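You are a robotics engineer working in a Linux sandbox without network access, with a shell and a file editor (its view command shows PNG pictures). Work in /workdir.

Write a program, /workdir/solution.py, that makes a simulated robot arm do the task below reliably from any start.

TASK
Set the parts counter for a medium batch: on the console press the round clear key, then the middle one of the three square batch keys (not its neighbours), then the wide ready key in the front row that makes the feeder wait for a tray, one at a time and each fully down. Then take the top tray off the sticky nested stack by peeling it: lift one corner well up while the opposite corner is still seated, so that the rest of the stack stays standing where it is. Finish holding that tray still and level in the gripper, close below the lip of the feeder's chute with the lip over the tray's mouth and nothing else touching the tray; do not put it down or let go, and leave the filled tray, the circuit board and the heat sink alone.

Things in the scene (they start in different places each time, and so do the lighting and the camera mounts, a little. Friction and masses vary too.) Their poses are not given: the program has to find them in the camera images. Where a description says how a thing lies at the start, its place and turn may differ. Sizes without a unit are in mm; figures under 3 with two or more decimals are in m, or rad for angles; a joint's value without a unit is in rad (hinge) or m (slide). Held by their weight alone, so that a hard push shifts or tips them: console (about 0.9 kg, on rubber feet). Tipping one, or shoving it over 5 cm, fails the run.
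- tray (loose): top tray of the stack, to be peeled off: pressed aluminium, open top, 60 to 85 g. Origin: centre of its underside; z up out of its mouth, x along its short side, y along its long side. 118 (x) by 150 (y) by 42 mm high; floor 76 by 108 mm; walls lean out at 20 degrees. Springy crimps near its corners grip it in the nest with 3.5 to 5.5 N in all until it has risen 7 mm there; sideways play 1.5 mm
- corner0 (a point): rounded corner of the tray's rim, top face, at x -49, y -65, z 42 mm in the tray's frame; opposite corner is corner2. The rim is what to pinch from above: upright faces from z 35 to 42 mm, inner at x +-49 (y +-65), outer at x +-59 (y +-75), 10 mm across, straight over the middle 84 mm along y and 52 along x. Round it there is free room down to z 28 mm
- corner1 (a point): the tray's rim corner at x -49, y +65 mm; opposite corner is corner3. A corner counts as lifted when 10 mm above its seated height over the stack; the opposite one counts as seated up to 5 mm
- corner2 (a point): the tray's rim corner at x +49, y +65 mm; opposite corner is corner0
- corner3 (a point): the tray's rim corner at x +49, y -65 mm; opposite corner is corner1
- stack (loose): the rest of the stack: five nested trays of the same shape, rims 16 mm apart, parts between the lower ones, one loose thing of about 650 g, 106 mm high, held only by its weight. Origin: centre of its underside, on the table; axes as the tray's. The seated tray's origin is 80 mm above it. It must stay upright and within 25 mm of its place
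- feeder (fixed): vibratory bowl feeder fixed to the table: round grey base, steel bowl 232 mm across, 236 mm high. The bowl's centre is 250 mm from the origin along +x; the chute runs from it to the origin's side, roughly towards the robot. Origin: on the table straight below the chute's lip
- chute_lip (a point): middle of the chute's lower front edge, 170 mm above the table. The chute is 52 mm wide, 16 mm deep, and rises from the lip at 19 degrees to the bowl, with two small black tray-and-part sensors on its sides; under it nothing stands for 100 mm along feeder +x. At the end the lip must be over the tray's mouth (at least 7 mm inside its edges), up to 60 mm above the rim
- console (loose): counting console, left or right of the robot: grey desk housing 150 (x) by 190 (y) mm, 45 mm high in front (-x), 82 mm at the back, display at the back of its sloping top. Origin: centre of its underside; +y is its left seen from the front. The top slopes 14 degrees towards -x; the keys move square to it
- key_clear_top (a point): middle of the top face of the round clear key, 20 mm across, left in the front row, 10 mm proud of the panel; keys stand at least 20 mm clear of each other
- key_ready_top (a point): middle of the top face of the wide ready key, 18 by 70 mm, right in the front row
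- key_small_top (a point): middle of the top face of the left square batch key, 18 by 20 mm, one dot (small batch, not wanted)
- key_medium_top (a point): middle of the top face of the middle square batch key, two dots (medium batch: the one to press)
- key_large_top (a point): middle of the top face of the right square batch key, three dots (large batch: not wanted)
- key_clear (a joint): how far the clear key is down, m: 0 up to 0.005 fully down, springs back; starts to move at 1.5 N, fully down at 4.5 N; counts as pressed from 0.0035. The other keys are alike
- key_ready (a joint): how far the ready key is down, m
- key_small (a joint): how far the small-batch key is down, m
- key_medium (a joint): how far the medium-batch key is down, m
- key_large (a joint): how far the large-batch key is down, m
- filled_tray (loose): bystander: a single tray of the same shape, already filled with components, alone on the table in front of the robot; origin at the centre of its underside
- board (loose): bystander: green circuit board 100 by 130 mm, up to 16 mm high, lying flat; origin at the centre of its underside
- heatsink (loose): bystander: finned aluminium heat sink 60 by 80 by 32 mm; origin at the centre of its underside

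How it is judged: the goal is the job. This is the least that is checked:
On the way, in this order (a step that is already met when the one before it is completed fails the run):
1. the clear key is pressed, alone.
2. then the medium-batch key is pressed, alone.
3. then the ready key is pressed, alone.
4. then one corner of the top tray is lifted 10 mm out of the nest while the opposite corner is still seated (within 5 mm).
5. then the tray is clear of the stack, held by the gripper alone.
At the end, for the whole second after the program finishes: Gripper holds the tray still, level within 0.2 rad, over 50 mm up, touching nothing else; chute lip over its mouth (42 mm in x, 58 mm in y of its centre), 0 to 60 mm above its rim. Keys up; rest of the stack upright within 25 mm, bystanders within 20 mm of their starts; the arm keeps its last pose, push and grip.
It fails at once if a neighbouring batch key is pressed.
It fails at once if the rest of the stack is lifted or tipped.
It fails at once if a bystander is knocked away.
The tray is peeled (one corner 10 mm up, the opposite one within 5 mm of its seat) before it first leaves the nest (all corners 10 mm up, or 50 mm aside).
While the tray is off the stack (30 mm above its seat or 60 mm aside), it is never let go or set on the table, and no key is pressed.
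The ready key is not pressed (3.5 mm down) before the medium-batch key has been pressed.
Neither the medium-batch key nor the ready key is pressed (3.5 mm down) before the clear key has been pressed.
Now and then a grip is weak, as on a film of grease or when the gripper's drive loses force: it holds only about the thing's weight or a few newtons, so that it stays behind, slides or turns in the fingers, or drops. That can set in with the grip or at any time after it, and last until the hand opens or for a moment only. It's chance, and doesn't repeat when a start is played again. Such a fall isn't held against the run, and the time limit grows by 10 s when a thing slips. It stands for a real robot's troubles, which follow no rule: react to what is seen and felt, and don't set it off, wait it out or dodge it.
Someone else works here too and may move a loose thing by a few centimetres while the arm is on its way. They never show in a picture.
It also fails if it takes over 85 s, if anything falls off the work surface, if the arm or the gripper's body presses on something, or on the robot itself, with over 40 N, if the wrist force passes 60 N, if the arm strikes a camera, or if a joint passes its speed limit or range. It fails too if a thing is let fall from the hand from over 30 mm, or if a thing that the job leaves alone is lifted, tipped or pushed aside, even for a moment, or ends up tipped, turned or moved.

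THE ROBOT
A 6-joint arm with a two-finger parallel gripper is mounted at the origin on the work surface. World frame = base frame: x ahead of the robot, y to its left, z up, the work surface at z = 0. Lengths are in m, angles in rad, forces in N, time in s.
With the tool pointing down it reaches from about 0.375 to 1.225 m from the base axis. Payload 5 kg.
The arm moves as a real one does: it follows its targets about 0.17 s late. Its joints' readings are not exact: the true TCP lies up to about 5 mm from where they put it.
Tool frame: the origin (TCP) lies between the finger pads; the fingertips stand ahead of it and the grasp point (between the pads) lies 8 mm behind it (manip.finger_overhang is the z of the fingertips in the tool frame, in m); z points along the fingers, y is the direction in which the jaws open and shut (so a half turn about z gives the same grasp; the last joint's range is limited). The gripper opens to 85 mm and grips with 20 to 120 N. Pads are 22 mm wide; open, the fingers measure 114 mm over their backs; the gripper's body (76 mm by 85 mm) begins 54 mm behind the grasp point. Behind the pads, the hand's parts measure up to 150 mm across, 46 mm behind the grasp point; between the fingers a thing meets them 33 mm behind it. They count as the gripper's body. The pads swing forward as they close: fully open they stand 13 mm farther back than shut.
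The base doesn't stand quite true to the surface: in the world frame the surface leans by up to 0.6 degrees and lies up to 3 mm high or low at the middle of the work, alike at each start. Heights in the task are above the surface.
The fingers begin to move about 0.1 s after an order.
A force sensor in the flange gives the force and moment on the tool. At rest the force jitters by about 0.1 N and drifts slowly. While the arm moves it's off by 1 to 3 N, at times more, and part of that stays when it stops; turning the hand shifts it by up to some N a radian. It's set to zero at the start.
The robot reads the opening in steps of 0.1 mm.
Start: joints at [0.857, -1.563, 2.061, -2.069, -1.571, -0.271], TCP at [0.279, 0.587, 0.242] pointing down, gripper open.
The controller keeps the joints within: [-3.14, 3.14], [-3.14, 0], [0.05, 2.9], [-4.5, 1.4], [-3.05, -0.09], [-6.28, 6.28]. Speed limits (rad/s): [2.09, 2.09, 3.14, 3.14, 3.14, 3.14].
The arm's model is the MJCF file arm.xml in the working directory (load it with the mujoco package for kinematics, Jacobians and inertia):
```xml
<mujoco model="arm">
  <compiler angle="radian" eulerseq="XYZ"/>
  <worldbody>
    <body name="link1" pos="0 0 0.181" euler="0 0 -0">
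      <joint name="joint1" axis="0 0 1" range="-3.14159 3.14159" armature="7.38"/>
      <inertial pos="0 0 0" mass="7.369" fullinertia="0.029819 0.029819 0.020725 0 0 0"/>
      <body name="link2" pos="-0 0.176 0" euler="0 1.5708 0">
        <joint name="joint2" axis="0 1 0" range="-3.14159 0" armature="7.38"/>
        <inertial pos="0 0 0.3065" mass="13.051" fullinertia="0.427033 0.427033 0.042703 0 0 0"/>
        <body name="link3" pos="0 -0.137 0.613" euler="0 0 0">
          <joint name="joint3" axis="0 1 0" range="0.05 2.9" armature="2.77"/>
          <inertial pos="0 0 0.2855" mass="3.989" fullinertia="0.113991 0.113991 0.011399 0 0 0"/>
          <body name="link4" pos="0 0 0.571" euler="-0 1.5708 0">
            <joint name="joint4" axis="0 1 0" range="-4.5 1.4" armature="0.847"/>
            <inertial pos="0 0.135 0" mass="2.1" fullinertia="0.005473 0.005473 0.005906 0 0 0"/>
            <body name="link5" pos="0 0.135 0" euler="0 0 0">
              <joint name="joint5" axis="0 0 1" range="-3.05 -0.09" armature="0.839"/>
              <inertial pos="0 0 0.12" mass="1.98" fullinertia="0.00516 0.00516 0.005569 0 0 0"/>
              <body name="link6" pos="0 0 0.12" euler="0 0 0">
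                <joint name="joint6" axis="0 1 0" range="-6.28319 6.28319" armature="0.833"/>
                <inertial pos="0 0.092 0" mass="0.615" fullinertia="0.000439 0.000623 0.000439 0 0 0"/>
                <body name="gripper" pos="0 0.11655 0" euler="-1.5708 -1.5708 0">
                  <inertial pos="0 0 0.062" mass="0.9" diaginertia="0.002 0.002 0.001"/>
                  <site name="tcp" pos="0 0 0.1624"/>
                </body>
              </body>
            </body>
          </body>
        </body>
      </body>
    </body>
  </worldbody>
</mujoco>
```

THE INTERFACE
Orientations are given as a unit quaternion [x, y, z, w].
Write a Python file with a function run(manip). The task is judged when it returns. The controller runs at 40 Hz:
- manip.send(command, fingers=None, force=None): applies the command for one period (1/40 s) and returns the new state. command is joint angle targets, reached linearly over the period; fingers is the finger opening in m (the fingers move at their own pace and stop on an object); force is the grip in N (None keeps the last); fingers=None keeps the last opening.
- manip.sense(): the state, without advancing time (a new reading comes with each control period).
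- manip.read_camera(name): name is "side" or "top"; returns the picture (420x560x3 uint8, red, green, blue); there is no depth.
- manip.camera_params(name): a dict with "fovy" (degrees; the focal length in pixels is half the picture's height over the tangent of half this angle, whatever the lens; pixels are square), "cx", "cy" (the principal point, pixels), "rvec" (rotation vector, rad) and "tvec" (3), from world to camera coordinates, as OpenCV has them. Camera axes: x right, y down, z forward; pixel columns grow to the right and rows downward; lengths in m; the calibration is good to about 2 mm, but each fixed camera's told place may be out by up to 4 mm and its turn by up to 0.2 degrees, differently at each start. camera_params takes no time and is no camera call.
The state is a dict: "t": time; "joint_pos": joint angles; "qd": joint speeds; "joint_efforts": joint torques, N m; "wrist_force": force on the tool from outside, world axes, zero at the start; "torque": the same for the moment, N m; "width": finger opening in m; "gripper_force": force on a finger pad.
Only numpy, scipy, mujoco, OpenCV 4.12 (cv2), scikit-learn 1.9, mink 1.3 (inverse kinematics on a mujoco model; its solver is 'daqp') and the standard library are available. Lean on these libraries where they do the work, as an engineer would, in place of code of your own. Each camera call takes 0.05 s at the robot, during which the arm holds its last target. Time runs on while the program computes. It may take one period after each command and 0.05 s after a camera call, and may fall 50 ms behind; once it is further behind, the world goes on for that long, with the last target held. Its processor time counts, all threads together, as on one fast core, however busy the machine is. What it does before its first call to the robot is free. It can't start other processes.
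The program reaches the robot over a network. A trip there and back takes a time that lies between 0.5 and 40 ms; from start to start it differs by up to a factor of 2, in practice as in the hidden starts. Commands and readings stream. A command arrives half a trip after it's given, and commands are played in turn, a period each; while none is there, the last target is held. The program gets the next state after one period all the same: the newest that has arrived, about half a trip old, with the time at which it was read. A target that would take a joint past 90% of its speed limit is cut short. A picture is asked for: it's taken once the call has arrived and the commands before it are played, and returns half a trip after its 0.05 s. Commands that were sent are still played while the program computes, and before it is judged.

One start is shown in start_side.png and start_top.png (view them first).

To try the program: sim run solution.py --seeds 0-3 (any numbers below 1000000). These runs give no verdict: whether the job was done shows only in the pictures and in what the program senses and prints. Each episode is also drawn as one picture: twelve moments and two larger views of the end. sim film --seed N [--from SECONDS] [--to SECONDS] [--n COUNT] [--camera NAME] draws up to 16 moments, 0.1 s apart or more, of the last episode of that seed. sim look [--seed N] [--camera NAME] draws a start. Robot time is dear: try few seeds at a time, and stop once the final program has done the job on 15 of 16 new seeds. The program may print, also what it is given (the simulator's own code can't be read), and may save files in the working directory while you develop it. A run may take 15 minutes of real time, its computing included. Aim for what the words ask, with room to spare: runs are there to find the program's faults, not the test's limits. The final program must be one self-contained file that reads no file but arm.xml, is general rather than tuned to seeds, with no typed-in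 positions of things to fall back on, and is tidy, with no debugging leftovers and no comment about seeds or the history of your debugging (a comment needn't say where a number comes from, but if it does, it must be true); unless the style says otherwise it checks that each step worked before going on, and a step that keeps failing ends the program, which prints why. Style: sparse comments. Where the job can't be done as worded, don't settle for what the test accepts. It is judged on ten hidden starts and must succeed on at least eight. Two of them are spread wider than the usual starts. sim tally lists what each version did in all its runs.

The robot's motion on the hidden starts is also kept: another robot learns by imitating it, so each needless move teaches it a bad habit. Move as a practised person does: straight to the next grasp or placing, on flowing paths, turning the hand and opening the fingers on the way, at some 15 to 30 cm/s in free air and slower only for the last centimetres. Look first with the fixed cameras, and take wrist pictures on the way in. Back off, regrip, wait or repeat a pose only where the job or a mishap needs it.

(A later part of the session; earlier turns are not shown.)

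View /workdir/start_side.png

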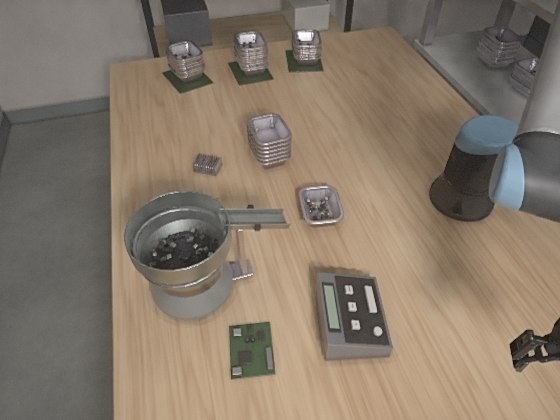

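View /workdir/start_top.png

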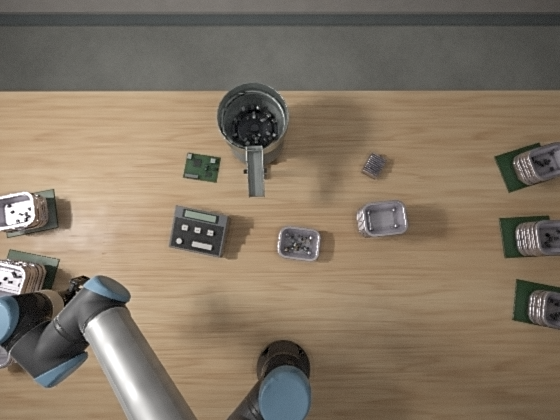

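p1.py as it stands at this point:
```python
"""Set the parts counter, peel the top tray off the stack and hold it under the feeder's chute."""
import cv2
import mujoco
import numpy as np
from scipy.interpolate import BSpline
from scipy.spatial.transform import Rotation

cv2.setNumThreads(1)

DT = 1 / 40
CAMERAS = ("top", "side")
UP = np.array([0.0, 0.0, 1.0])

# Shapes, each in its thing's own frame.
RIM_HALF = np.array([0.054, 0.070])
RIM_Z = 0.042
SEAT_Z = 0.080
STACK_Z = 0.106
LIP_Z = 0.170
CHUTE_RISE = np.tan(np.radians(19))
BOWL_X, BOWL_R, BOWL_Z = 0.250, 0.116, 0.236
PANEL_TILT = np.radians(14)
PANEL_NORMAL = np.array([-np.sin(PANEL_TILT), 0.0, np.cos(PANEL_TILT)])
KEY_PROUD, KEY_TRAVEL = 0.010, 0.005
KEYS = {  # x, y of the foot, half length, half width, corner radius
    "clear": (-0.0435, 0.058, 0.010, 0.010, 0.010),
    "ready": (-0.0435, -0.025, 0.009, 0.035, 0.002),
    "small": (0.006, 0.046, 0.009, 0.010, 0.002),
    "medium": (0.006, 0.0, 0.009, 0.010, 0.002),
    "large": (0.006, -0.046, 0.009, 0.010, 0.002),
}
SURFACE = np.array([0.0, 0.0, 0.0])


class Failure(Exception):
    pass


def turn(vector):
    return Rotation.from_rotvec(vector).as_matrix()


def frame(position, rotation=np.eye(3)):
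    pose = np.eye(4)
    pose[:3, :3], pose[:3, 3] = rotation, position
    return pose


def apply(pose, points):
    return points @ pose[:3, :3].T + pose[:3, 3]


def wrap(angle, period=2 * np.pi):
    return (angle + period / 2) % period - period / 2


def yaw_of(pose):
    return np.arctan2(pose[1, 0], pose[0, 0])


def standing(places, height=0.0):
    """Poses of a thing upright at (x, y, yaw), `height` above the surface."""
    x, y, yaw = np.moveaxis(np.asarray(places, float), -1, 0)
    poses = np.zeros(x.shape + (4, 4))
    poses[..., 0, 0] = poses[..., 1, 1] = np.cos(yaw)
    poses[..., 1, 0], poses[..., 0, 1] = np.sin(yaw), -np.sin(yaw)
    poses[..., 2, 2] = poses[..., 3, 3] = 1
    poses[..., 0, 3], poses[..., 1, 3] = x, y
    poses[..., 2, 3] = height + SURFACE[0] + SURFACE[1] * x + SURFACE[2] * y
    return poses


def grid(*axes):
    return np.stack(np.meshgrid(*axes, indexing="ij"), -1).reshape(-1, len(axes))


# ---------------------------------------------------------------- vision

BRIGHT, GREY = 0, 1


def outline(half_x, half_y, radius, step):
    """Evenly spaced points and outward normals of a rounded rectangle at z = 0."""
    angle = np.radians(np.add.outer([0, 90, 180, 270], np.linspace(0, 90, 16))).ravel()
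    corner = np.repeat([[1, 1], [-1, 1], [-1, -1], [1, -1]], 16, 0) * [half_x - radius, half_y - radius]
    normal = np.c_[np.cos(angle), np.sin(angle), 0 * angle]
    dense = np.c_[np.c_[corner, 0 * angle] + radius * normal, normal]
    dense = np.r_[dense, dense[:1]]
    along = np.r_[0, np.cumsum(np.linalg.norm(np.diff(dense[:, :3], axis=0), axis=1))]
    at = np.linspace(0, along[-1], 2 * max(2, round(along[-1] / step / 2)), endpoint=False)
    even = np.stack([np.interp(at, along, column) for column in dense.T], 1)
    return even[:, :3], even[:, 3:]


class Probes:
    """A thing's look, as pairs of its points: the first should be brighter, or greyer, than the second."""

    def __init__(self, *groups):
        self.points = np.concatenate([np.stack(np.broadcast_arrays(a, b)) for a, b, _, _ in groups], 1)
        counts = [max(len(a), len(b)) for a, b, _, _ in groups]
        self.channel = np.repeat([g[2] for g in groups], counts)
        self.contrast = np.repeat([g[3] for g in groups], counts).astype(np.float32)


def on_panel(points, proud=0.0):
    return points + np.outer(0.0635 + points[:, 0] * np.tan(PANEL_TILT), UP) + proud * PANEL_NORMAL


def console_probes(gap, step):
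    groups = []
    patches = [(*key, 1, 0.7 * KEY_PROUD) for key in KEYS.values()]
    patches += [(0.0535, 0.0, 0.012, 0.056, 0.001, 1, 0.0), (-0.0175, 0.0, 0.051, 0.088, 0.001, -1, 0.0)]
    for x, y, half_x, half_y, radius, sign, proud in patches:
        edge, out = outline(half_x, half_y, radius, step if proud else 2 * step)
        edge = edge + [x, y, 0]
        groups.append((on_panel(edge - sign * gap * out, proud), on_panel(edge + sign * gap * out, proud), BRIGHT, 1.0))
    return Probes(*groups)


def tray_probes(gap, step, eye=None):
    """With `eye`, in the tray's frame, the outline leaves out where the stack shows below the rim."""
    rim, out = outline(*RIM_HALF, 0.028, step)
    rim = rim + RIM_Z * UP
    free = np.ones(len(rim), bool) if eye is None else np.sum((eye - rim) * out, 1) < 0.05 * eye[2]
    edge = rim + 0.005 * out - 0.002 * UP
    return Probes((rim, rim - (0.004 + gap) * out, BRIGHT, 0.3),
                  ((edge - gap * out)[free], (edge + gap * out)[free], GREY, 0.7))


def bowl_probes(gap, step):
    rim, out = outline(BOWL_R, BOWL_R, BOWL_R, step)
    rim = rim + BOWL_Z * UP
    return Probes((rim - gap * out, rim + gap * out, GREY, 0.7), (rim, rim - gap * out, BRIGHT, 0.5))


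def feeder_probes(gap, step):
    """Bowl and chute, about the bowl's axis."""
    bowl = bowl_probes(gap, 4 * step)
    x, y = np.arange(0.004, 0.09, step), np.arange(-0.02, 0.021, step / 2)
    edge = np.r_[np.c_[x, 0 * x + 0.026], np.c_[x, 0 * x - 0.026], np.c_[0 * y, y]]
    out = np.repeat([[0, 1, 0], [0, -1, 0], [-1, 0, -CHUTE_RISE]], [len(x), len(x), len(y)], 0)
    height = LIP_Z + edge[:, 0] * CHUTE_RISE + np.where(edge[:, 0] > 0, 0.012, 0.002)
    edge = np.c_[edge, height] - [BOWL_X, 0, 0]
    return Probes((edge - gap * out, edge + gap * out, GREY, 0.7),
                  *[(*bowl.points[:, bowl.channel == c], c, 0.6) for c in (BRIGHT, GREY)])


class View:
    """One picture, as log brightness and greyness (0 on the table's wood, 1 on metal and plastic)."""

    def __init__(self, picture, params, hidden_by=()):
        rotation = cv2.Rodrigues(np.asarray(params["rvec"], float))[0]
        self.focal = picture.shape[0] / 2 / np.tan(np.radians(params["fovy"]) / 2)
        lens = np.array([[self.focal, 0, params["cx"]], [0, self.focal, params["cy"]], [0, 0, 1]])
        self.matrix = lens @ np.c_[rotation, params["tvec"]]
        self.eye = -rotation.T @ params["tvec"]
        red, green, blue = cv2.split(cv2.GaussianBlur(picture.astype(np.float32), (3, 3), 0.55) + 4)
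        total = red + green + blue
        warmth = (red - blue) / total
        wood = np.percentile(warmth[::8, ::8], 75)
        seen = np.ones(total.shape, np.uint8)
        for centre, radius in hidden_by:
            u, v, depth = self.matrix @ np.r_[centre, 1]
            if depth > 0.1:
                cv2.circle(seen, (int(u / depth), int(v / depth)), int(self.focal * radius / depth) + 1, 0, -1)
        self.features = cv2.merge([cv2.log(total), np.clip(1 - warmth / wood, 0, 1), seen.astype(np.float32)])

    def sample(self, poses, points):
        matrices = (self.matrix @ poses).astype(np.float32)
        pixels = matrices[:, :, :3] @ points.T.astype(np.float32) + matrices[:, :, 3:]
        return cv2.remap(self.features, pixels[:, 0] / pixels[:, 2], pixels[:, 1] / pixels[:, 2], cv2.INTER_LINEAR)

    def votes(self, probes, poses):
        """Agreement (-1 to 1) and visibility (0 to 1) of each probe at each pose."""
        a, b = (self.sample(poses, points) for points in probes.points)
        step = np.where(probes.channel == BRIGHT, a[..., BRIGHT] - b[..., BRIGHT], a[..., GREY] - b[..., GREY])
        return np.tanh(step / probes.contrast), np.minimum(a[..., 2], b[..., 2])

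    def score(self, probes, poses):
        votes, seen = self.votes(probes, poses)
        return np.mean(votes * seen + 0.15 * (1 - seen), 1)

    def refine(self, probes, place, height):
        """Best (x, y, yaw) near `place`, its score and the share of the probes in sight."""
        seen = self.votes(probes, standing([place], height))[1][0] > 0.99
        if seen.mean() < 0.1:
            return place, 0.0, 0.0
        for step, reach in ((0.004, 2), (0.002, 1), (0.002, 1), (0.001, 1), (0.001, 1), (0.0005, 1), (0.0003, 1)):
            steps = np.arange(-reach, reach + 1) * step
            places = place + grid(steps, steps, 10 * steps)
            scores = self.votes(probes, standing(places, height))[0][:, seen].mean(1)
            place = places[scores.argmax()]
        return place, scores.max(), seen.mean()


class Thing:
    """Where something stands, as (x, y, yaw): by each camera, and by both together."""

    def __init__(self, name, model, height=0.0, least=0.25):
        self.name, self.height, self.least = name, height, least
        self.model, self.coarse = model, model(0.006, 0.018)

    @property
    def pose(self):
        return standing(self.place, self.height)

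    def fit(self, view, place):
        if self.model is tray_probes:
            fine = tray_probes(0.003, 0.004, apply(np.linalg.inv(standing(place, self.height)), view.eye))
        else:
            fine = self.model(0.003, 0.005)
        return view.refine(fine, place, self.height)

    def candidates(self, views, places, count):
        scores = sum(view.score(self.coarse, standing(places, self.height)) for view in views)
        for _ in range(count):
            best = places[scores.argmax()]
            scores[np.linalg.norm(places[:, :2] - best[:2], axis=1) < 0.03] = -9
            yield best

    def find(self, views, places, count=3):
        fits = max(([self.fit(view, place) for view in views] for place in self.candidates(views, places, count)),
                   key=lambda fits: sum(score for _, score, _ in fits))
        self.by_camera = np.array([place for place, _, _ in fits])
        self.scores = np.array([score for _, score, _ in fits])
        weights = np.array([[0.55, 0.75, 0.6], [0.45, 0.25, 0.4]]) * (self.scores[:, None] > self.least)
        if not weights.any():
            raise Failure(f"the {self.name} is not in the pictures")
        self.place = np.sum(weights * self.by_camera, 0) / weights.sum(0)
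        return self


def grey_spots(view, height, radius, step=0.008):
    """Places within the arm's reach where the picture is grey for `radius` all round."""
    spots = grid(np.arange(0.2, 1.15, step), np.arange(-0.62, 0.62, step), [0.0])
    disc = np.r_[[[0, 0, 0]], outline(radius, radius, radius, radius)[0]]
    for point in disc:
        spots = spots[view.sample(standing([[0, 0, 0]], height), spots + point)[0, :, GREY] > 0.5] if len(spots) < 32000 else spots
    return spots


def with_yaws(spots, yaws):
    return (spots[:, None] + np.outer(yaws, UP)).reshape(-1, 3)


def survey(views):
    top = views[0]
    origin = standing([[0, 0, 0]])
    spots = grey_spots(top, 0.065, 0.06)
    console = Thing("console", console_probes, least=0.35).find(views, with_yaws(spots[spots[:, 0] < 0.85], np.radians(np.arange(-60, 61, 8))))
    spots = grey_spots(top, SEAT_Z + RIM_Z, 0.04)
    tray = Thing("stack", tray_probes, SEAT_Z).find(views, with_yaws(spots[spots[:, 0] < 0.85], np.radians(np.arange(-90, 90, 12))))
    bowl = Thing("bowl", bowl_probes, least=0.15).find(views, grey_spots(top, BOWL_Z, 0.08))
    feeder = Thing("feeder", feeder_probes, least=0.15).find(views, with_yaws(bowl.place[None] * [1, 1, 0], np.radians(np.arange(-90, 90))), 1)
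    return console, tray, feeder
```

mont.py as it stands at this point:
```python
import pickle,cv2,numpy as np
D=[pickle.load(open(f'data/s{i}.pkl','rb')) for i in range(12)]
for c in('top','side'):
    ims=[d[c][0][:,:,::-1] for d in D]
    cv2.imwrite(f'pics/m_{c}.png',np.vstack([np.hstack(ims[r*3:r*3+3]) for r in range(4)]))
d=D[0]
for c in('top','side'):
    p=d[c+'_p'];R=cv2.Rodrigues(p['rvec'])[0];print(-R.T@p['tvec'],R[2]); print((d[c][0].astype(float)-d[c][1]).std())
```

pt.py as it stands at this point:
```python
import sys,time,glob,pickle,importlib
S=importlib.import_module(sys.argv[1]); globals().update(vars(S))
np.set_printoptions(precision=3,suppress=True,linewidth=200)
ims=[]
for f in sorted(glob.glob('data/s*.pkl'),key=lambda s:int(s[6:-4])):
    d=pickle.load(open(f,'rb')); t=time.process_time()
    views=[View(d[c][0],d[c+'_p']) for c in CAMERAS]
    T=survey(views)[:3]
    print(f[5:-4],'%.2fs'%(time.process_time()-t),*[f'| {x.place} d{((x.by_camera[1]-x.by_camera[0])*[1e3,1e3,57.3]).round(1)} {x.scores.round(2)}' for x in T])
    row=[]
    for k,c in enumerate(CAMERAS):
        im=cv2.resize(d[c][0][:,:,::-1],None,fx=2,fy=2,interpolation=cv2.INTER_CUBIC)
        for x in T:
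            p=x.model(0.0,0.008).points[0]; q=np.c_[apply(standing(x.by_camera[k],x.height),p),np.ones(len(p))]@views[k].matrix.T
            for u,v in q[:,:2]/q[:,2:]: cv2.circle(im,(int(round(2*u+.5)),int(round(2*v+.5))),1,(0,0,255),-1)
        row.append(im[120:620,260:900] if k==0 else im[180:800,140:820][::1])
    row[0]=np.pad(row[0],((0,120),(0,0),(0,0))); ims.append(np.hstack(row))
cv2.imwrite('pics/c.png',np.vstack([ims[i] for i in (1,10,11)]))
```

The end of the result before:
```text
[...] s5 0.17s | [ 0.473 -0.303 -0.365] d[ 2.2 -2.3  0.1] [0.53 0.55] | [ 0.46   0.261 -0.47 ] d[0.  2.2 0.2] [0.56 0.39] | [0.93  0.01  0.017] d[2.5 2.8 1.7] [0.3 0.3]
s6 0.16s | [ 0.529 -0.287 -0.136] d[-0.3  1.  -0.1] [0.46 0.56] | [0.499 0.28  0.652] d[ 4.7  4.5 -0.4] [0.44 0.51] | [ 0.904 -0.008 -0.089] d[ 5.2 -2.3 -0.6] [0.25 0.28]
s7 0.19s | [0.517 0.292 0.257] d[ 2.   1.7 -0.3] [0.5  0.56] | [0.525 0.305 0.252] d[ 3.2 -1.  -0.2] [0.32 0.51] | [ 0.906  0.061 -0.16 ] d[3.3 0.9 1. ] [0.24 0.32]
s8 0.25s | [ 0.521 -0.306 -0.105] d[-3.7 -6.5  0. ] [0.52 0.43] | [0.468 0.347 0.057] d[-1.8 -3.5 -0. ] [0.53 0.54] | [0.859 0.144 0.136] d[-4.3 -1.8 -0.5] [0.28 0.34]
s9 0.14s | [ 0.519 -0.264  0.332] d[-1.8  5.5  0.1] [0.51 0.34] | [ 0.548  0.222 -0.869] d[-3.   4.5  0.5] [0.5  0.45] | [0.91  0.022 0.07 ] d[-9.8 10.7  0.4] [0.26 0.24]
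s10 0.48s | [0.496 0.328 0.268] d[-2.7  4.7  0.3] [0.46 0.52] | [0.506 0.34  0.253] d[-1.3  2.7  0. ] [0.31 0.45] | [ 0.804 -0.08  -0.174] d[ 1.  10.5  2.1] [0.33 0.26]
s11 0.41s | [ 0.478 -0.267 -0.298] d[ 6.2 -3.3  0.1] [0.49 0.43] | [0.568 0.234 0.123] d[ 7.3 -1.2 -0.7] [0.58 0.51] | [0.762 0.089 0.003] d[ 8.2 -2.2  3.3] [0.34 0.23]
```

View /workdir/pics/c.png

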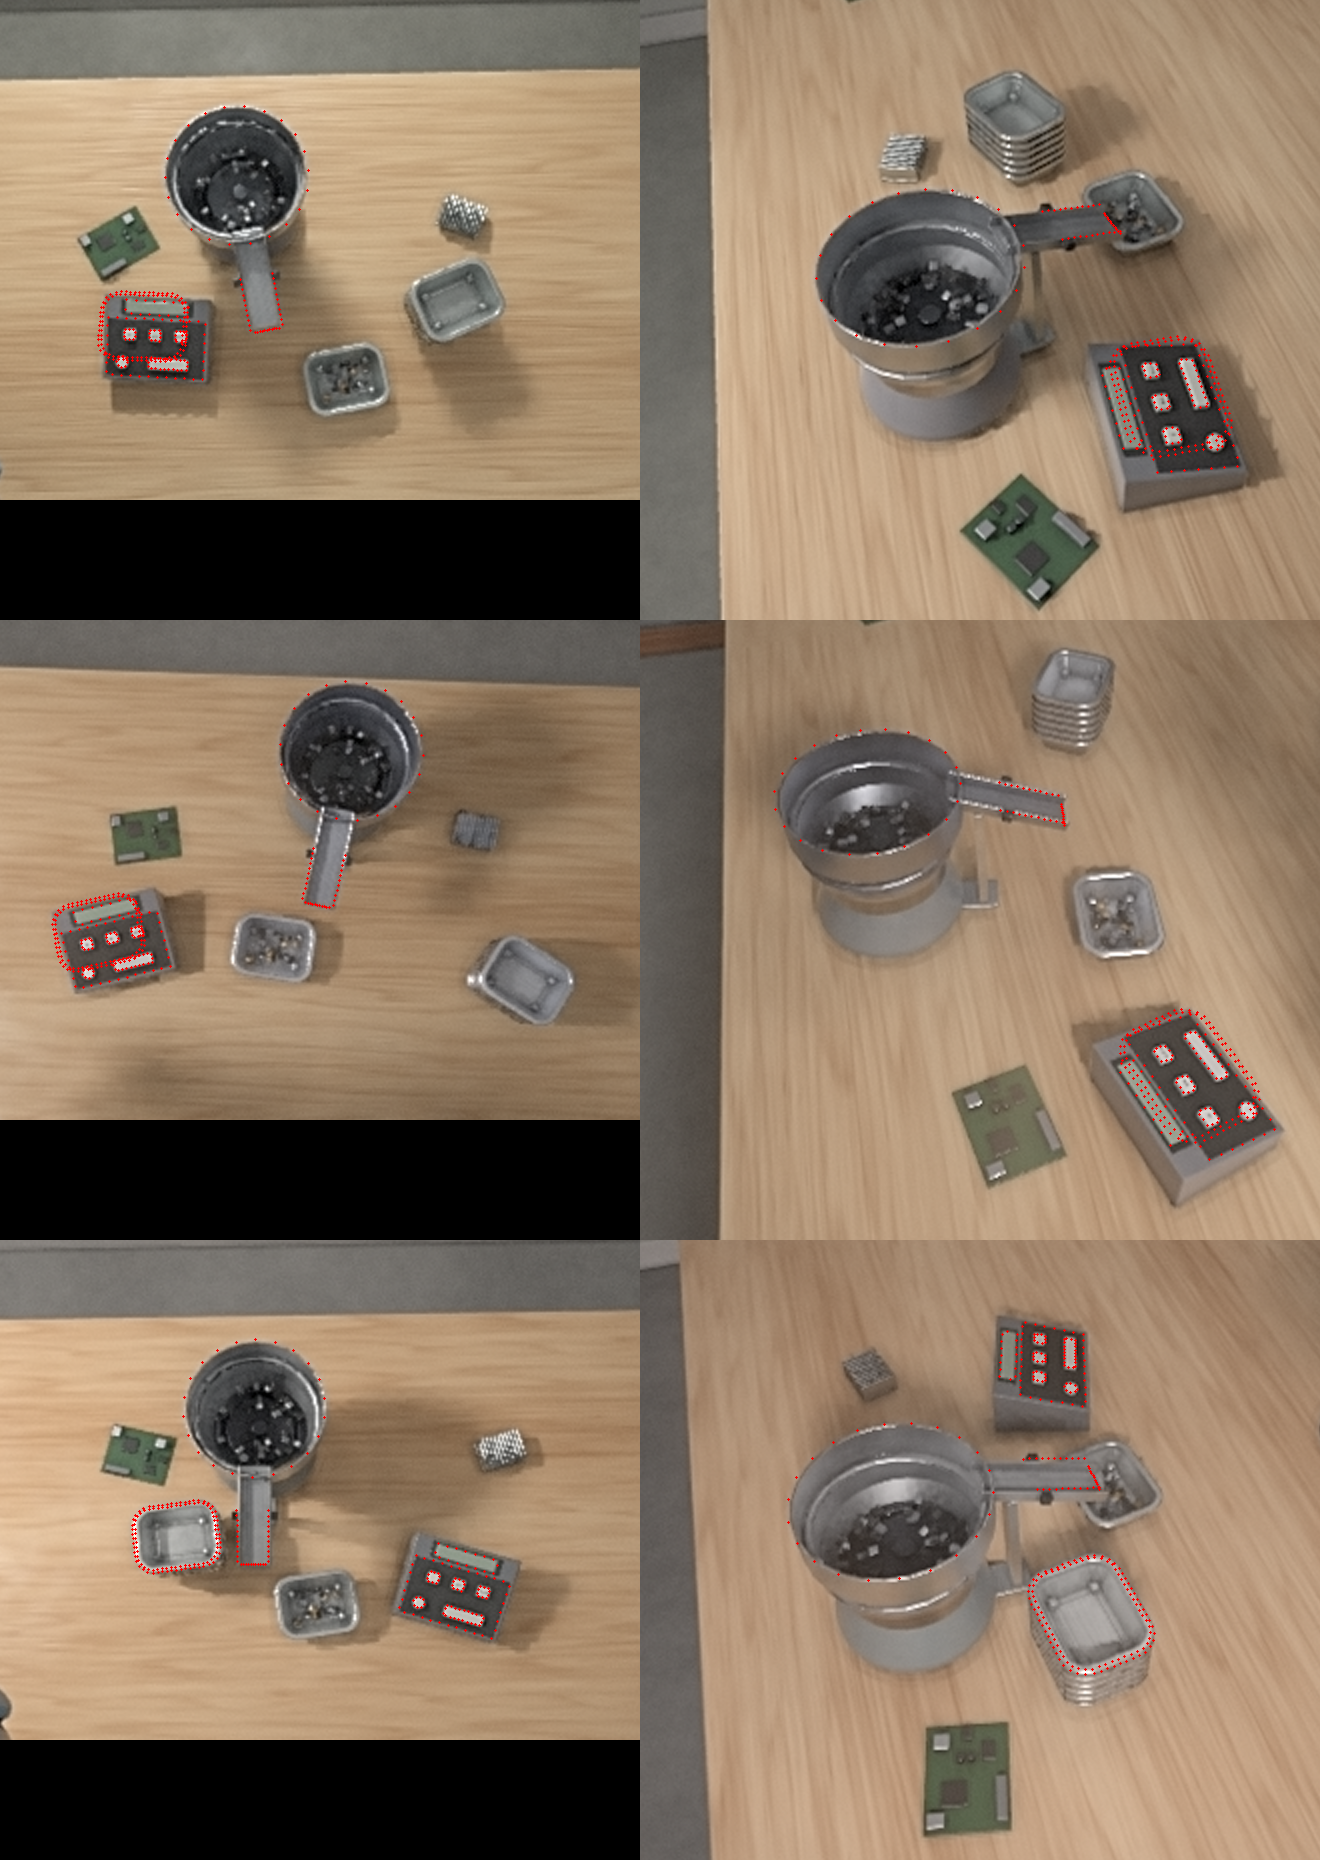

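```bash
cd /workdir; python - <<'E'
s=open('p1.py').read()
i=s.index('def grey_spots')
s=s[:i]+'''def grey_spots(view, height, radius, apart_from=()):
    """Places in front of the robot where the picture is grey for `radius` all round."""
    spots = grid(np.arange(0.15, 1.2, 0.008), np.arange(-0.62, 0.62, 0.008), [0.0])
    for centre, distance in apart_from:
        spots = spots[np.linalg.norm(spots[:, :2] - centre[:2], axis=1) > distance]
    for offset in np.r_[[[0, 0, 0]], outline(radius, radius, radius, radius)[0]]:
        if len(spots):
            spots = spots[view.sample(frame(height * UP)[None], spots + offset)[0, :, GREY] > 0.45]
    return spots


def with_yaws(spots, degrees):
    return (spots[:, None] + np.outer(np.radians(degrees), UP)).reshape(-1, 3)


def survey(views):
    top = views[0]
    bowl = Thing("bowl", bowl_probes, least=0.12).find(views, grey_spots(top, BOWL_Z, 0.08))
    feeder = Thing("feeder", feeder_probes, least=0.12)
    feeder.find(views, with_yaws(bowl.place[None] * [1, 1, 0], np.arange(-90, 90)), 1)
    spots = grey_spots(top, 0.065, 0.06, [(feeder.place, 0.16)])
    console = Thing("console", console_probes).find(views, with_yaws(spots[spots[:, 0] < 0.85], np.arange(-64, 65, 8)))
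    spots = grey_spots(top, SEAT_Z + RIM_Z, 0.04, [(feeder.place, 0.16), (console.place, 0.13)])
    tray = Thing("stack", tray_probes, SEAT_Z, least=0.2).find(views, with_yaws(spots[spots[:, 0] < 0.85], np.arange(-90, 90, 12)))
    if DEBUG:
        sp=with_yaws(spots[(spots[:, 0] < 0.85)&(np.linalg.norm(spots[:,:2]-tray.place[:2],axis=1)>.08)], np.arange(-90, 90, 12))
        try: o=Thing("stack", tray_probes, SEAT_Z, least=0.0).find(views,sp); print('   other',o.place,o.scores)
        except Exception as e: print(e)
    return console, tray, feeder
DEBUG=1
'''
open('p1.py','w').write(s)
E
OPENBLAS_NUM_THREADS=1 python pt.py p1
```

```text
   other [ 0.205  0.559 -0.965] [0.243 0.254]
s0 0.35s | [0.505 0.328 0.18 ] d[-5.7 -0.7  0. ] [0.52 0.67] | [ 0.529 -0.31  -0.559] d[-0.7  6.   1.1] [0.51 0.13] | [ 0.889 -0.112 -0.181] d[-5.2  1.8 -0.9] [0.27 0.27]
   other [0.176 0.556 0.503] [0.016 0.411]
s1 0.33s | [ 0.502  0.267 -0.074] d[ 3.3 -6.7 -0.1] [0.5  0.62] | [ 0.556 -0.264  0.384] d[ 1.7 -3.2  1.4] [0.54 0.3 ] | [0.748 0.107 0.187] d[4.5 1.  2.2] [0.36 0.3 ]
   other [ 0.698  0.323 -0.28 ] [0.393 0.126]
s2 0.30s | [ 0.493  0.309 -0.356] d[2.8 3.7 0.1] [0.54 0.64] | [ 0.593 -0.238 -0.249] d[-8.  13.   4.8] [0.46 0.33] | [0.844 0.048 0.026] d[-1.8  5.  -1.3] [0.28 0.3 ]
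   other [0.737 0.275 0.304] [0.383 0.05 ]
s3 0.27s | [ 0.515  0.267 -0.275] d[-0.4  2.3 -0.1] [0.52 0.66] | [ 0.522 -0.222  0.128] d[ 1.8  2.5 -0.7] [0.58 0.22] | [0.91  0.064 0.029] d[ 1.1  1.9 -1.3] [0.26 0.28]
   other [ 0.21   0.56  -0.763] [0.193 0.201]
s4 0.26s | [ 0.522  0.298 -0.265] d[2.8 2.6 0.6] [0.47 0.58] | [ 0.522 -0.355  0.169] d[-2.8  4.2  0.3] [0.5  0.23] | [0.776 0.072 0.013] d[3.6 6.8 0. ] [0.3  0.22]
   other [ 0.695  0.319 -0.041] [0.345 0.086]
s5 0.53s | [ 0.473 -0.303 -0.365] d[ 2.2 -2.3  0.1] [0.52 0.55] | [ 0.46   0.261 -0.47 ] d[0.  2.2 0.2] [0.56 0.39] | [0.93  0.01  0.017] d[2.5 2.8 1.7] [0.3 0.3]
   other [ 0.197  0.581 -0.168] [0.242 0.384]
s6 0.23s | [ 0.529 -0.287 -0.135] d[-0.2  0.7 -0.1] [0.46 0.56] | [0.499 0.28  0.652] d[ 4.7  4.5 -0.4] [0.44 0.51] | [ 0.906 -0.012 -0.104] d[2.7 3.8 0.9] [0.25 0.28]
   other [ 0.658  0.34  -0.498] [0.314 0.141]
s7 0.58s | [0.517 0.292 0.258] d[ 2.   2.  -0.1] [0.5  0.56] | [ 0.53  -0.339 -0.312] d[-9.   7.5  6.5] [0.46 0.24] | [ 0.906  0.062 -0.158] d[3.  1.  0.9] [0.24 0.32]
   other [ 0.696  0.299 -0.342] [0.374 0.091]
s8 0.27s | [ 0.521 -0.306 -0.105] d[-3.7 -5.7  0. ] [0.52 0.43] | [0.468 0.347 0.057] d[-1.8 -3.5 -0. ] [0.53 0.54] | [0.859 0.144 0.136] d[-3.7 -1.4 -0.1] [0.28 0.34]
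   other [0.728 0.303 0.395] [0.371 0.023]
s9 0.37s | [ 0.518 -0.263  0.332] d[-1.5  5.6 -0.1] [0.51 0.34] | [ 0.548  0.222 -0.869] d[-3.   4.5  0.5] [0.5  0.45] | [0.911 0.022 0.07 ] d[-2.2  9.7 -0.1] [0.26 0.24]
   other [ 0.208  0.573 -0.485] [0.213 0.245]
s10 0.23s | [0.496 0.328 0.27 ] d[-2.7  5.   0.2] [0.46 0.52] | [ 0.444 -0.404 -0.552] d[5.  7.6 9.2] [0.44 0.1 ] | [ 0.804 -0.08  -0.174] d[ 1.  10.7  2.1] [0.33 0.26]
   other [ 0.712  0.308 -0.21 ] [0.352 0.019]
s11 0.34s | [ 0.478 -0.267 -0.297] d[ 6.2 -3.3 -0.1] [0.49 0.43] | [0.568 0.234 0.123] d[ 7.3 -1.2 -0.7] [0.58 0.51] | [0.762 0.089 0.003] d[ 8.8 -1.4  3.6] [0.34 0.23]
```

```bash
cd /workdir; cat > pv.py <<'E'
import sys,time,glob,pickle,importlib
S=importlib.import_module(sys.argv[1]); S.DEBUG=0; globals().update(vars(S))
ims=[]
for i in (0,1,2,7,10,5):
    d=pickle.load(open(f'data/s{i}.pkl','rb'))
    views=[View(d[c][0],d[c+'_p']) for c in CAMERAS]
    x=survey(views)[1]; row=[]
    for k,c in enumerate(CAMERAS):
        def pr(p):
            q=np.c_[apply(standing(x.by_camera[k],x.height),p),np.ones(len(p))]@views[k].matrix.T; return q[:,:2]/q[:,2:]
        u0,v0=(pr(np.array([[0,0,.03]]))[0]-36).astype(int)
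        for src in (d[c][0][:,:,::-1],np.repeat((views[k].features[...,1:2]*255).astype(np.uint8),3,2)):
            im=cv2.resize(src[v0:v0+72,u0:u0+72],None,fx=5,fy=5,interpolation=cv2.INTER_CUBIC)
            for u,v in pr(outline(*RIM_HALF,.028,.012)[0]+RIM_Z*UP): cv2.circle(im,(int(round(5*(u-u0)+2)),int(round(5*(v-v0)+2))),1,(0,0,255),-1)
            row.append(im)
    ims.append(np.hstack(row))
cv2.imwrite('pics/c.png',np.vstack(ims))
E
python pv.py p1
```

View /workdir/pics/c.png

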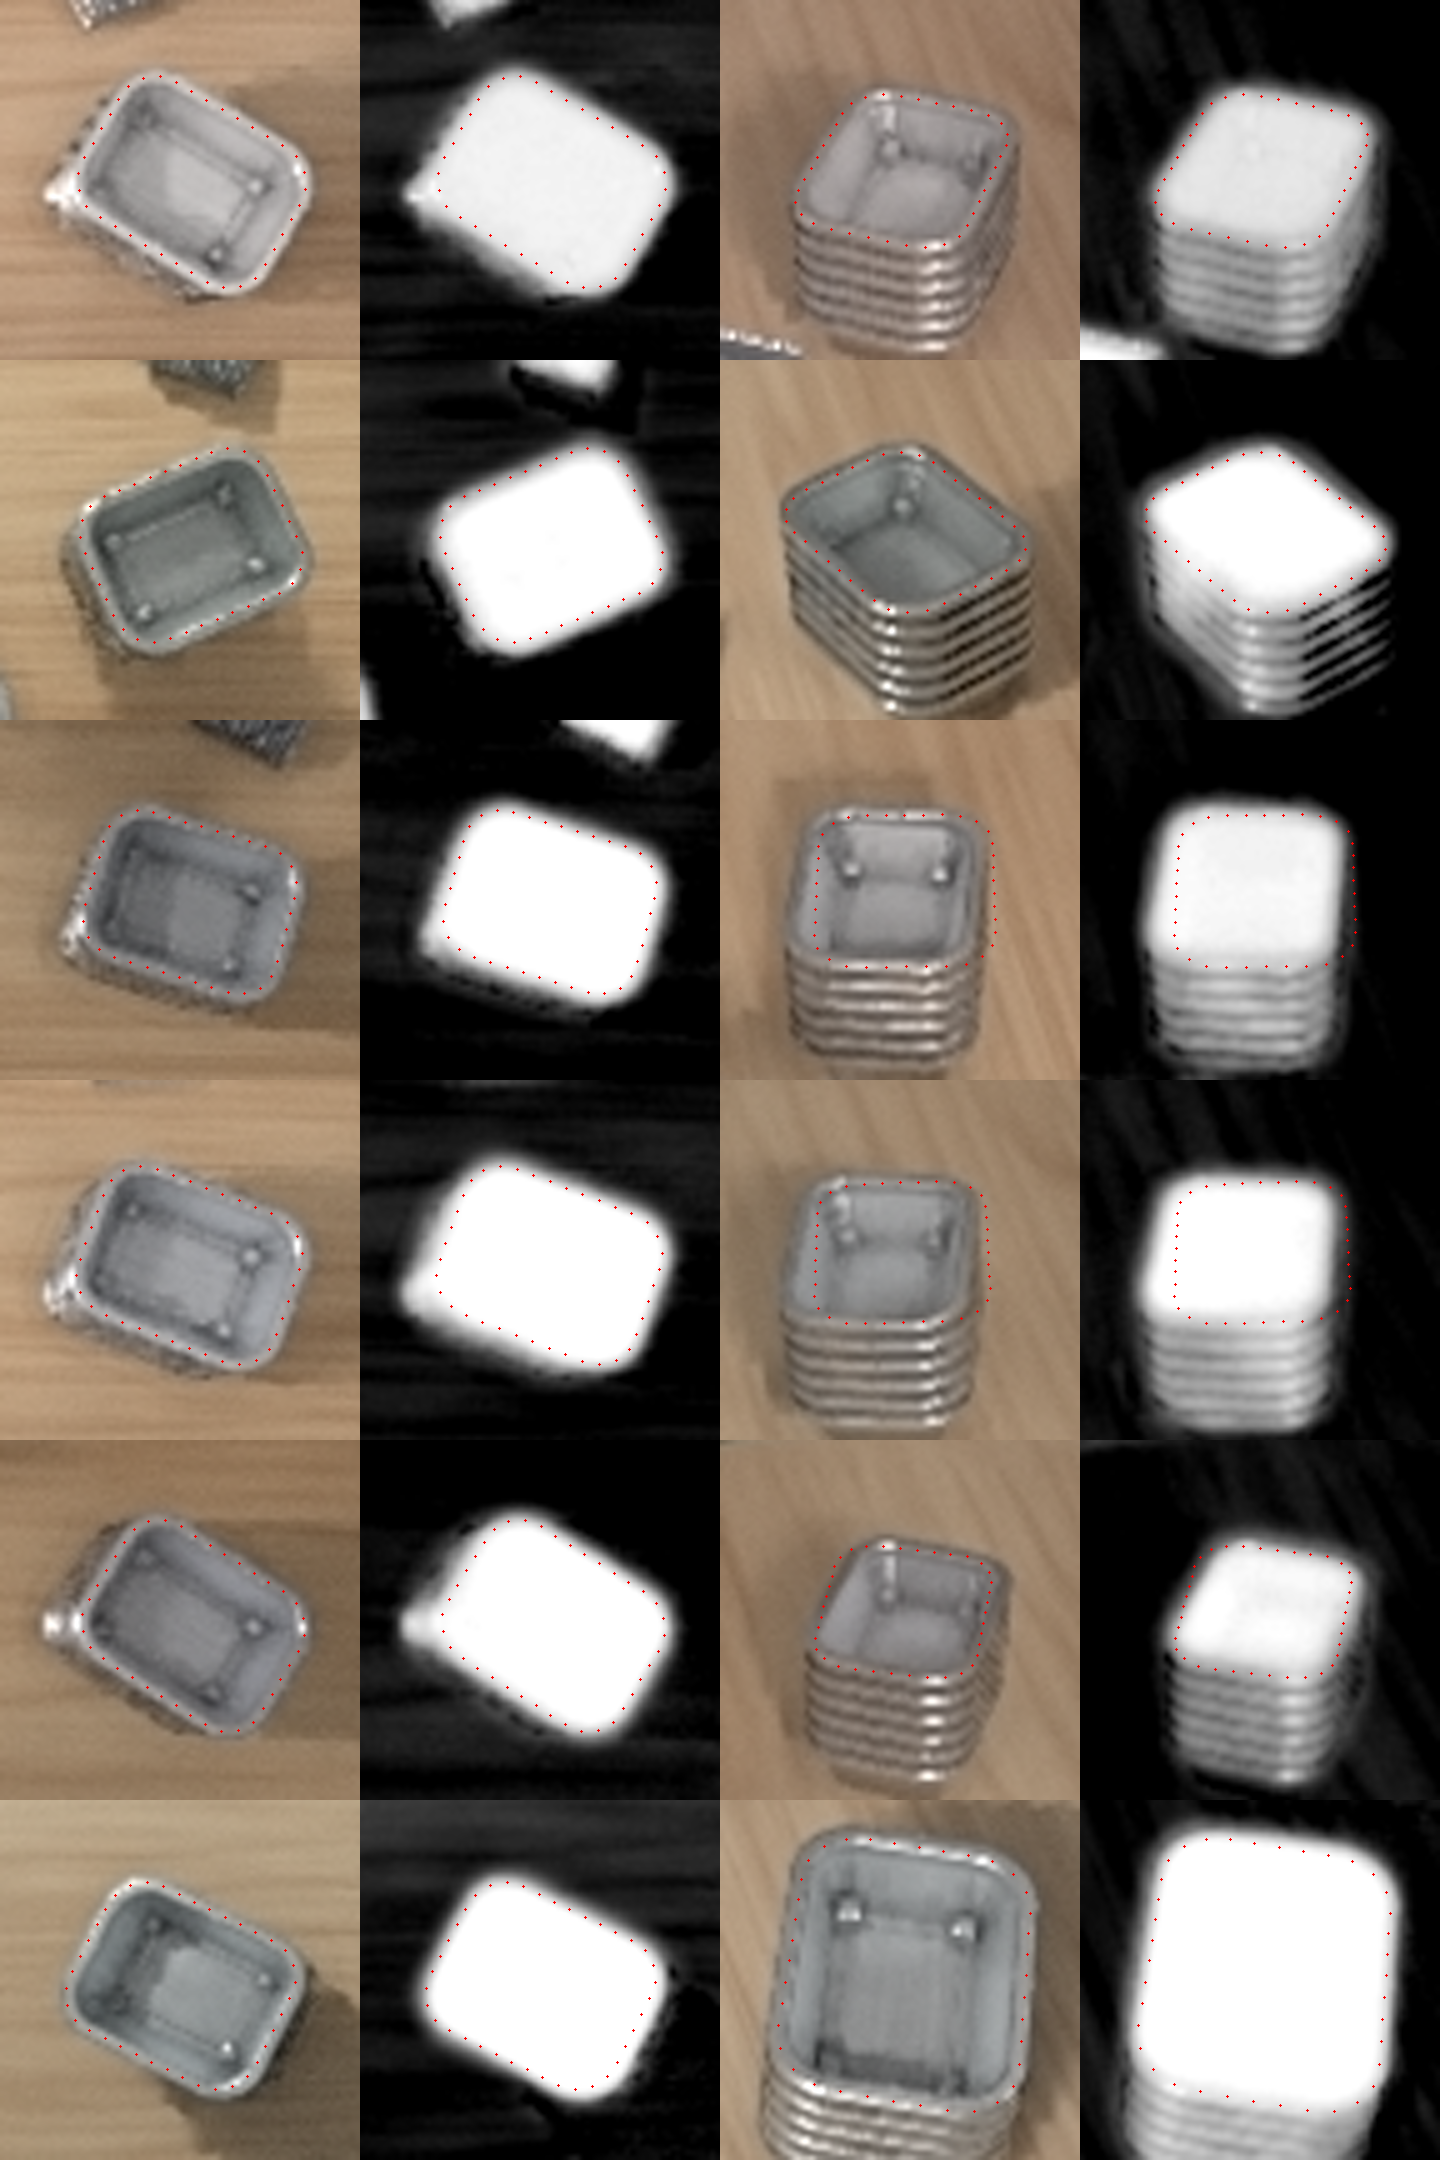

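```bash
cd /workdir; python - <<'E'
s=open('p1.py').read()
s=s.replace('''        step = np.where(probes.channel == BRIGHT, a[..., BRIGHT] - b[..., BRIGHT], a[..., GREY] - b[..., GREY])
''','''        brighter = (a[..., BRIGHT] - b[..., BRIGHT]) * a[..., GREY] ** 2
        step = np.where(probes.channel == BRIGHT, brighter, a[..., GREY] - b[..., GREY])
''')
s=s.replace("< 0.05 * eye[2]","< float(os.environ['TH']) * eye[2]").replace("import cv2","import cv2,os")
s=s.replace("BRIGHT, 0.3),","BRIGHT, float(os.environ['CB'])),").replace('DEBUG=1','DEBUG=0')
open('p1.py','w').write(s)
E
for p in "0.05 0.3" "0.3 0.3" "9 0.3" "0.3 0.6" "9 0.6"; do set -- $p; echo $p; TH=$1 CB=$2 python pt.py p1 | cut -d'|' -f2,3; done
```

```text
0.05 0.3
 [0.505 0.328 0.18 ] d[-5.7 -0.7  0. ] [0.45 0.55] | [ 0.529 -0.31  -0.554] d[-0.2  5.8  2. ] [0.44 0.15] 
 [ 0.502  0.267 -0.075] d[ 3.2 -7.  -0.3] [0.42 0.52] | [ 0.556 -0.264  0.387] d[ 1.7 -3.3  0.1] [0.44 0.26] 
 [ 0.493  0.309 -0.356] d[2.8 3.7 0.1] [0.47 0.51] | [ 0.601 -0.24  -0.289] d[10.3  7.7 -1.9] [0.41 0.23] 
 [ 0.515  0.267 -0.273] d[-0.8  2.  -0.1] [0.43 0.57] | [ 0.522 -0.222  0.129] d[ 1.3  2.2 -0.1] [0.52 0.21] 
 [ 0.522  0.298 -0.266] d[2.8 2.5 0.5] [0.4  0.45] | [ 0.523 -0.356  0.174] d[12.2  5.7 -0.5] [0.44 0.11] 
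 [ 0.473 -0.303 -0.366] d[ 2.2 -2.3  0.2] [0.48 0.45] | [ 0.46   0.261 -0.469] d[0.5 2.5 1. ] [0.51 0.38] 
 [ 0.529 -0.287 -0.135] d[-0.5  0.3 -0.1] [0.34 0.42] | [0.499 0.281 0.645] d[4.2 4.  0.3] [0.35 0.43] 
 [0.517 0.292 0.258] d[ 2.   2.  -0.1] [0.46 0.47] | [ 0.534 -0.341 -0.354] d[10.2  2.5 -1. ] [0.43 0.18] 
 [ 0.521 -0.306 -0.107] d[-3.7 -5.  -0.3] [0.43 0.27] | [0.468 0.346 0.058] d[-1.7 -3.2  0.2] [0.49 0.5 ] 
 [ 0.519 -0.264  0.331] d[-1.   5.8  0.2] [0.4 0.2] | [ 0.548  0.222 -0.872] d[-3.3  4.2  0.5] [0.4  0.37] 
 [0.496 0.328 0.269] d[-2.7  4.7  0.3] [0.35 0.38] | [ 0.444 -0.404 -0.546] d[5.5 8.5 5. ] [0.4  0.12] 
 [ 0.478 -0.267 -0.298] d[ 6.5 -3.   0.1] [0.4  0.27] | [0.568 0.234 0.121] d[ 7.6 -1.8 -0.6] [0.48 0.41] 
0.3 0.3
 [0.505 0.328 0.18 ] d[-5.7 -0.7  0. ] [0.45 0.55] | [ 0.529 -0.31  -0.559] d[-0.8  5.2  1.9] [0.42 0.17] 
 [ 0.502  0.267 -0.075] d[ 3.2 -7.  -0.3] [0.42 0.52] | [ 0.556 -0.264  0.388] d[ 2.  -3.3 -0.1] [0.44 0.26] 
 [ 0.493  0.309 -0.356] d[2.8 3.7 0.1] [0.47 0.51] | [ 0.601 -0.24  -0.296] d[10.   7.4 -0.6] [0.41 0.24] 
 [ 0.515  0.267 -0.273] d[-0.8  2.  -0.1] [0.43 0.57] | [ 0.522 -0.222  0.131] d[ 1.3  2.2 -0.3] [0.49 0.22] 
 [ 0.522  0.298 -0.266] d[2.8 2.5 0.5] [0.4  0.45] | [ 0.523 -0.356  0.174] d[12.   5.7 -0.5] [0.42 0.12] 
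 [ 0.473 -0.303 -0.366] d[ 2.2 -2.3  0.2] [0.48 0.45] | [ 0.46   0.261 -0.469] d[0.7 3.  1. ] [0.51 0.39] 
 [ 0.529 -0.287 -0.135] d[-0.5  0.3 -0.1] [0.34 0.42] | [0.499 0.28  0.655] d[ 4.4  4.8 -0.5] [0.37 0.43] 
 [0.517 0.292 0.258] d[ 2.   2.  -0.1] [0.46 0.47] | [ 0.534 -0.341 -0.354] d[9.5 2.5 0.1] [0.4 0.2] 
 [ 0.521 -0.306 -0.107] d[-3.7 -5.  -0.3] [0.43 0.27] | [0.468 0.346 0.058] d[-1.7 -3.3  0.2] [0.46 0.5 ] 
 [ 0.519 -0.264  0.331] d[-1.   5.8  0.2] [0.4 0.2] | [ 0.548  0.221 -0.865] d[-3.1  4.2  0.7] [0.4  0.38] 
 [0.496 0.328 0.269] d[-2.7  4.7  0.3] [0.35 0.38] | [ 0.444 -0.404 -0.539] d[5.2 8.  4.8] [0.4  0.14] 
 [ 0.478 -0.267 -0.298] d[ 6.5 -3.   0.1] [0.4  0.27] | [0.568 0.234 0.118] d[ 7.8 -1.5 -0.3] [0.48 0.41] 
9 0.3
 [0.505 0.328 0.18 ] d[-5.7 -0.7  0. ] [0.45 0.55] | [ 0.529 -0.31  -0.559] d[-1.   4.7  1.3] [0.42 0.17] 
 [ 0.502  0.267 -0.075] d[ 3.2 -7.  -0.3] [0.42 0.52] | [ 0.556 -0.264  0.388] d[ 1.7 -3.2 -0.2] [0.44 0.27] 
 [ 0.493  0.309 -0.356] d[2.8 3.7 0.1] [0.47 0.51] | [ 0.601 -0.24  -0.297] d[ 9.7  7.2 -0.7] [0.41 0.23] 
 [ 0.515  0.267 -0.273] d[-0.8  2.  -0.1] [0.43 0.57] | [ 0.521 -0.222  0.128] d[ 1.   2.3 -0.7] [0.49 0.23] 
 [ 0.522  0.298 -0.266] d[2.8 2.5 0.5] [0.4  0.45] | [ 0.523 -0.356  0.174] d[10.5  5.8 -0.5] [0.42 0.14] 
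 [ 0.473 -0.303 -0.366] d[ 2.2 -2.3  0.2] [0.48 0.45] | [ 0.46   0.261 -0.471] d[0.2 2.5 0.7] [0.51 0.37] 
 [ 0.529 -0.287 -0.135] d[-0.5  0.3 -0.1] [0.34 0.42] | [0.499 0.28  0.656] d[ 4.7  4.5 -0.3] [0.37 0.46] 
 [0.517 0.292 0.258] d[ 2.   2.  -0.1] [0.46 0.47] | [ 0.534 -0.341 -0.354] d[9.3 2.2 0.7] [0.4 0.2] 
 [ 0.521 -0.306 -0.107] d[-3.7 -5.  -0.3] [0.43 0.27] | [0.468 0.346 0.058] d[-1.7 -3.3  0.2] [0.46 0.47] 
 [ 0.519 -0.264  0.331] d[-1.   5.8  0.2] [0.4 0.2] | [ 0.548  0.221 -0.865] d[-3.1  4.2  0.7] [0.4  0.37] 
 [0.496 0.328 0.269] d[-2.7  4.7  0.3] [0.35 0.38] | [ 0.444 -0.404 -0.539] d[5.  7.8 5. ] [0.4  0.15] 
 [ 0.478 -0.267 -0.298] d[ 6.5 -3.   0.1] [0.4  0.27] | [0.568 0.234 0.118] d[ 7.8 -1.8 -0.3] [0.48 0.39] 
0.3 0.6
 [0.505 0.328 0.18 ] d[-5.7 -0.7  0. ] [0.45 0.55] | [ 0.529 -0.31  -0.559] d[-1.2  5.3  1.5] [0.33 0.16] 
 [ 0.502  0.267 -0.075] d[ 3.2 -7.  -0.3] [0.42 0.52] | [ 0.556 -0.265  0.386] d[ 2.  -2.9 -0.7] [0.34 0.21] 
 [ 0.493  0.309 -0.356] d[2.8 3.7 0.1] [0.47 0.51] | [ 0.599 -0.24  -0.298] d[5.  9.8 0.9] [0.33 0.2 ] 
 [ 0.515  0.267 -0.273] d[-0.8  2.  -0.1] [0.43 0.57] | [ 0.521 -0.222  0.13 ] d[1.8 2.  0.2] [0.38 0.19] 
 [ 0.522  0.298 -0.266] d[2.8 2.5 0.5] [0.4  0.45] | [ 0.523 -0.357  0.18 ] d[12.   5.7 -1. ] [0.33 0.12] 
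 [ 0.473 -0.303 -0.366] d[ 2.2 -2.3  0.2] [0.48 0.45] | [ 0.46   0.26  -0.473] d[0.5 2.7 0.9] [0.4  0.34] 
 [ 0.529 -0.287 -0.135] d[-0.5  0.3 -0.1] [0.34 0.42] | [0.5   0.279 0.655] d[4.5 4.8 0.3] [0.29 0.32] 
 [0.517 0.292 0.258] d[ 2.   2.  -0.1] [0.46 0.47] | [ 0.534 -0.342 -0.346] d[7.  3.8 1.8] [0.32 0.17] 
 [ 0.521 -0.306 -0.107] d[-3.7 -5.  -0.3] [0.43 0.27] | [0.468 0.346 0.055] d[-2.  -3.8 -0.3] [0.36 0.38] 
 [ 0.519 -0.264  0.331] d[-1.   5.8  0.2] [0.4 0.2] | [ 0.548  0.221 -0.863] d[-3.   4.   0.6] [0.32 0.31] 
 [0.496 0.328 0.269] d[-2.7  4.7  0.3] [0.35 0.38] | [ 0.444 -0.404 -0.546] d[4.3 8.8 6.1] [0.34 0.14] 
 [ 0.478 -0.267 -0.298] d[ 6.5 -3.   0.1] [0.4  0.27] | [0.568 0.233 0.118] d[ 7.5 -2.5 -0.3] [0.37 0.31] 
9 0.6
 [0.505 0.328 0.18 ] d[-5.7 -0.7  0. ] [0.45 0.55] | [ 0.529 -0.31  -0.559] d[-1.5  5.   1.3] [0.33 0.16] 
 [ 0.502  0.267 -0.075] d[ 3.2 -7.  -0.3] [0.42 0.52] | [ 0.556 -0.265  0.388] d[ 1.7 -3.2 -0.5] [0.34 0.23] 
 [ 0.493  0.309 -0.356] d[2.8 3.7 0.1] [0.47 0.51] | [ 0.599 -0.24  -0.294] d[4.8 9.  1.4] [0.33 0.21] 
 [ 0.515  0.267 -0.273] d[-0.8  2.  -0.1] [0.43 0.57] | [ 0.521 -0.222  0.124] d[ 1.   2.  -0.9] [0.38 0.21] 
 [ 0.522  0.298 -0.266] d[2.8 2.5 0.5] [0.4  0.45] | [ 0.523 -0.357  0.18 ] d[ 9.8  5.8 -2.3] [0.33 0.14] 
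 [ 0.473 -0.303 -0.366] d[ 2.2 -2.3  0.2] [0.48 0.45] | [ 0.46   0.26  -0.472] d[0.5 2.5 1. ] [0.4  0.33] 
 [ 0.529 -0.287 -0.135] d[-0.5  0.3 -0.1] [0.34 0.42] | [0.5   0.279 0.654] d[4.7 4.8 0.2] [0.29 0.36] 
 [0.517 0.292 0.258] d[ 2.   2.  -0.1] [0.46 0.47] | [ 0.534 -0.342 -0.346] d[6.5 3.8 1.8] [0.32 0.18] 
 [ 0.521 -0.306 -0.107] d[-3.7 -5.  -0.3] [0.43 0.27] | [0.468 0.346 0.058] d[-2.  -3.8  0.2] [0.36 0.38] 
 [ 0.519 -0.264  0.331] d[-1.   5.8  0.2] [0.4 0.2] | [ 0.548  0.221 -0.865] d[-3.   4.   0.4] [0.32 0.31] 
 [0.496 0.328 0.269] d[-2.7  4.7  0.3] [0.35 0.38] | [ 0.444 -0.404 -0.546] d[4.  8.5 6.1] [0.34 0.15] 
 [ 0.478 -0.267 -0.298] d[ 6.5 -3.   0.1] [0.4  0.27] | [0.568 0.233 0.118] d[ 7.5 -2.5 -0.3] [0.37 0.31]
```

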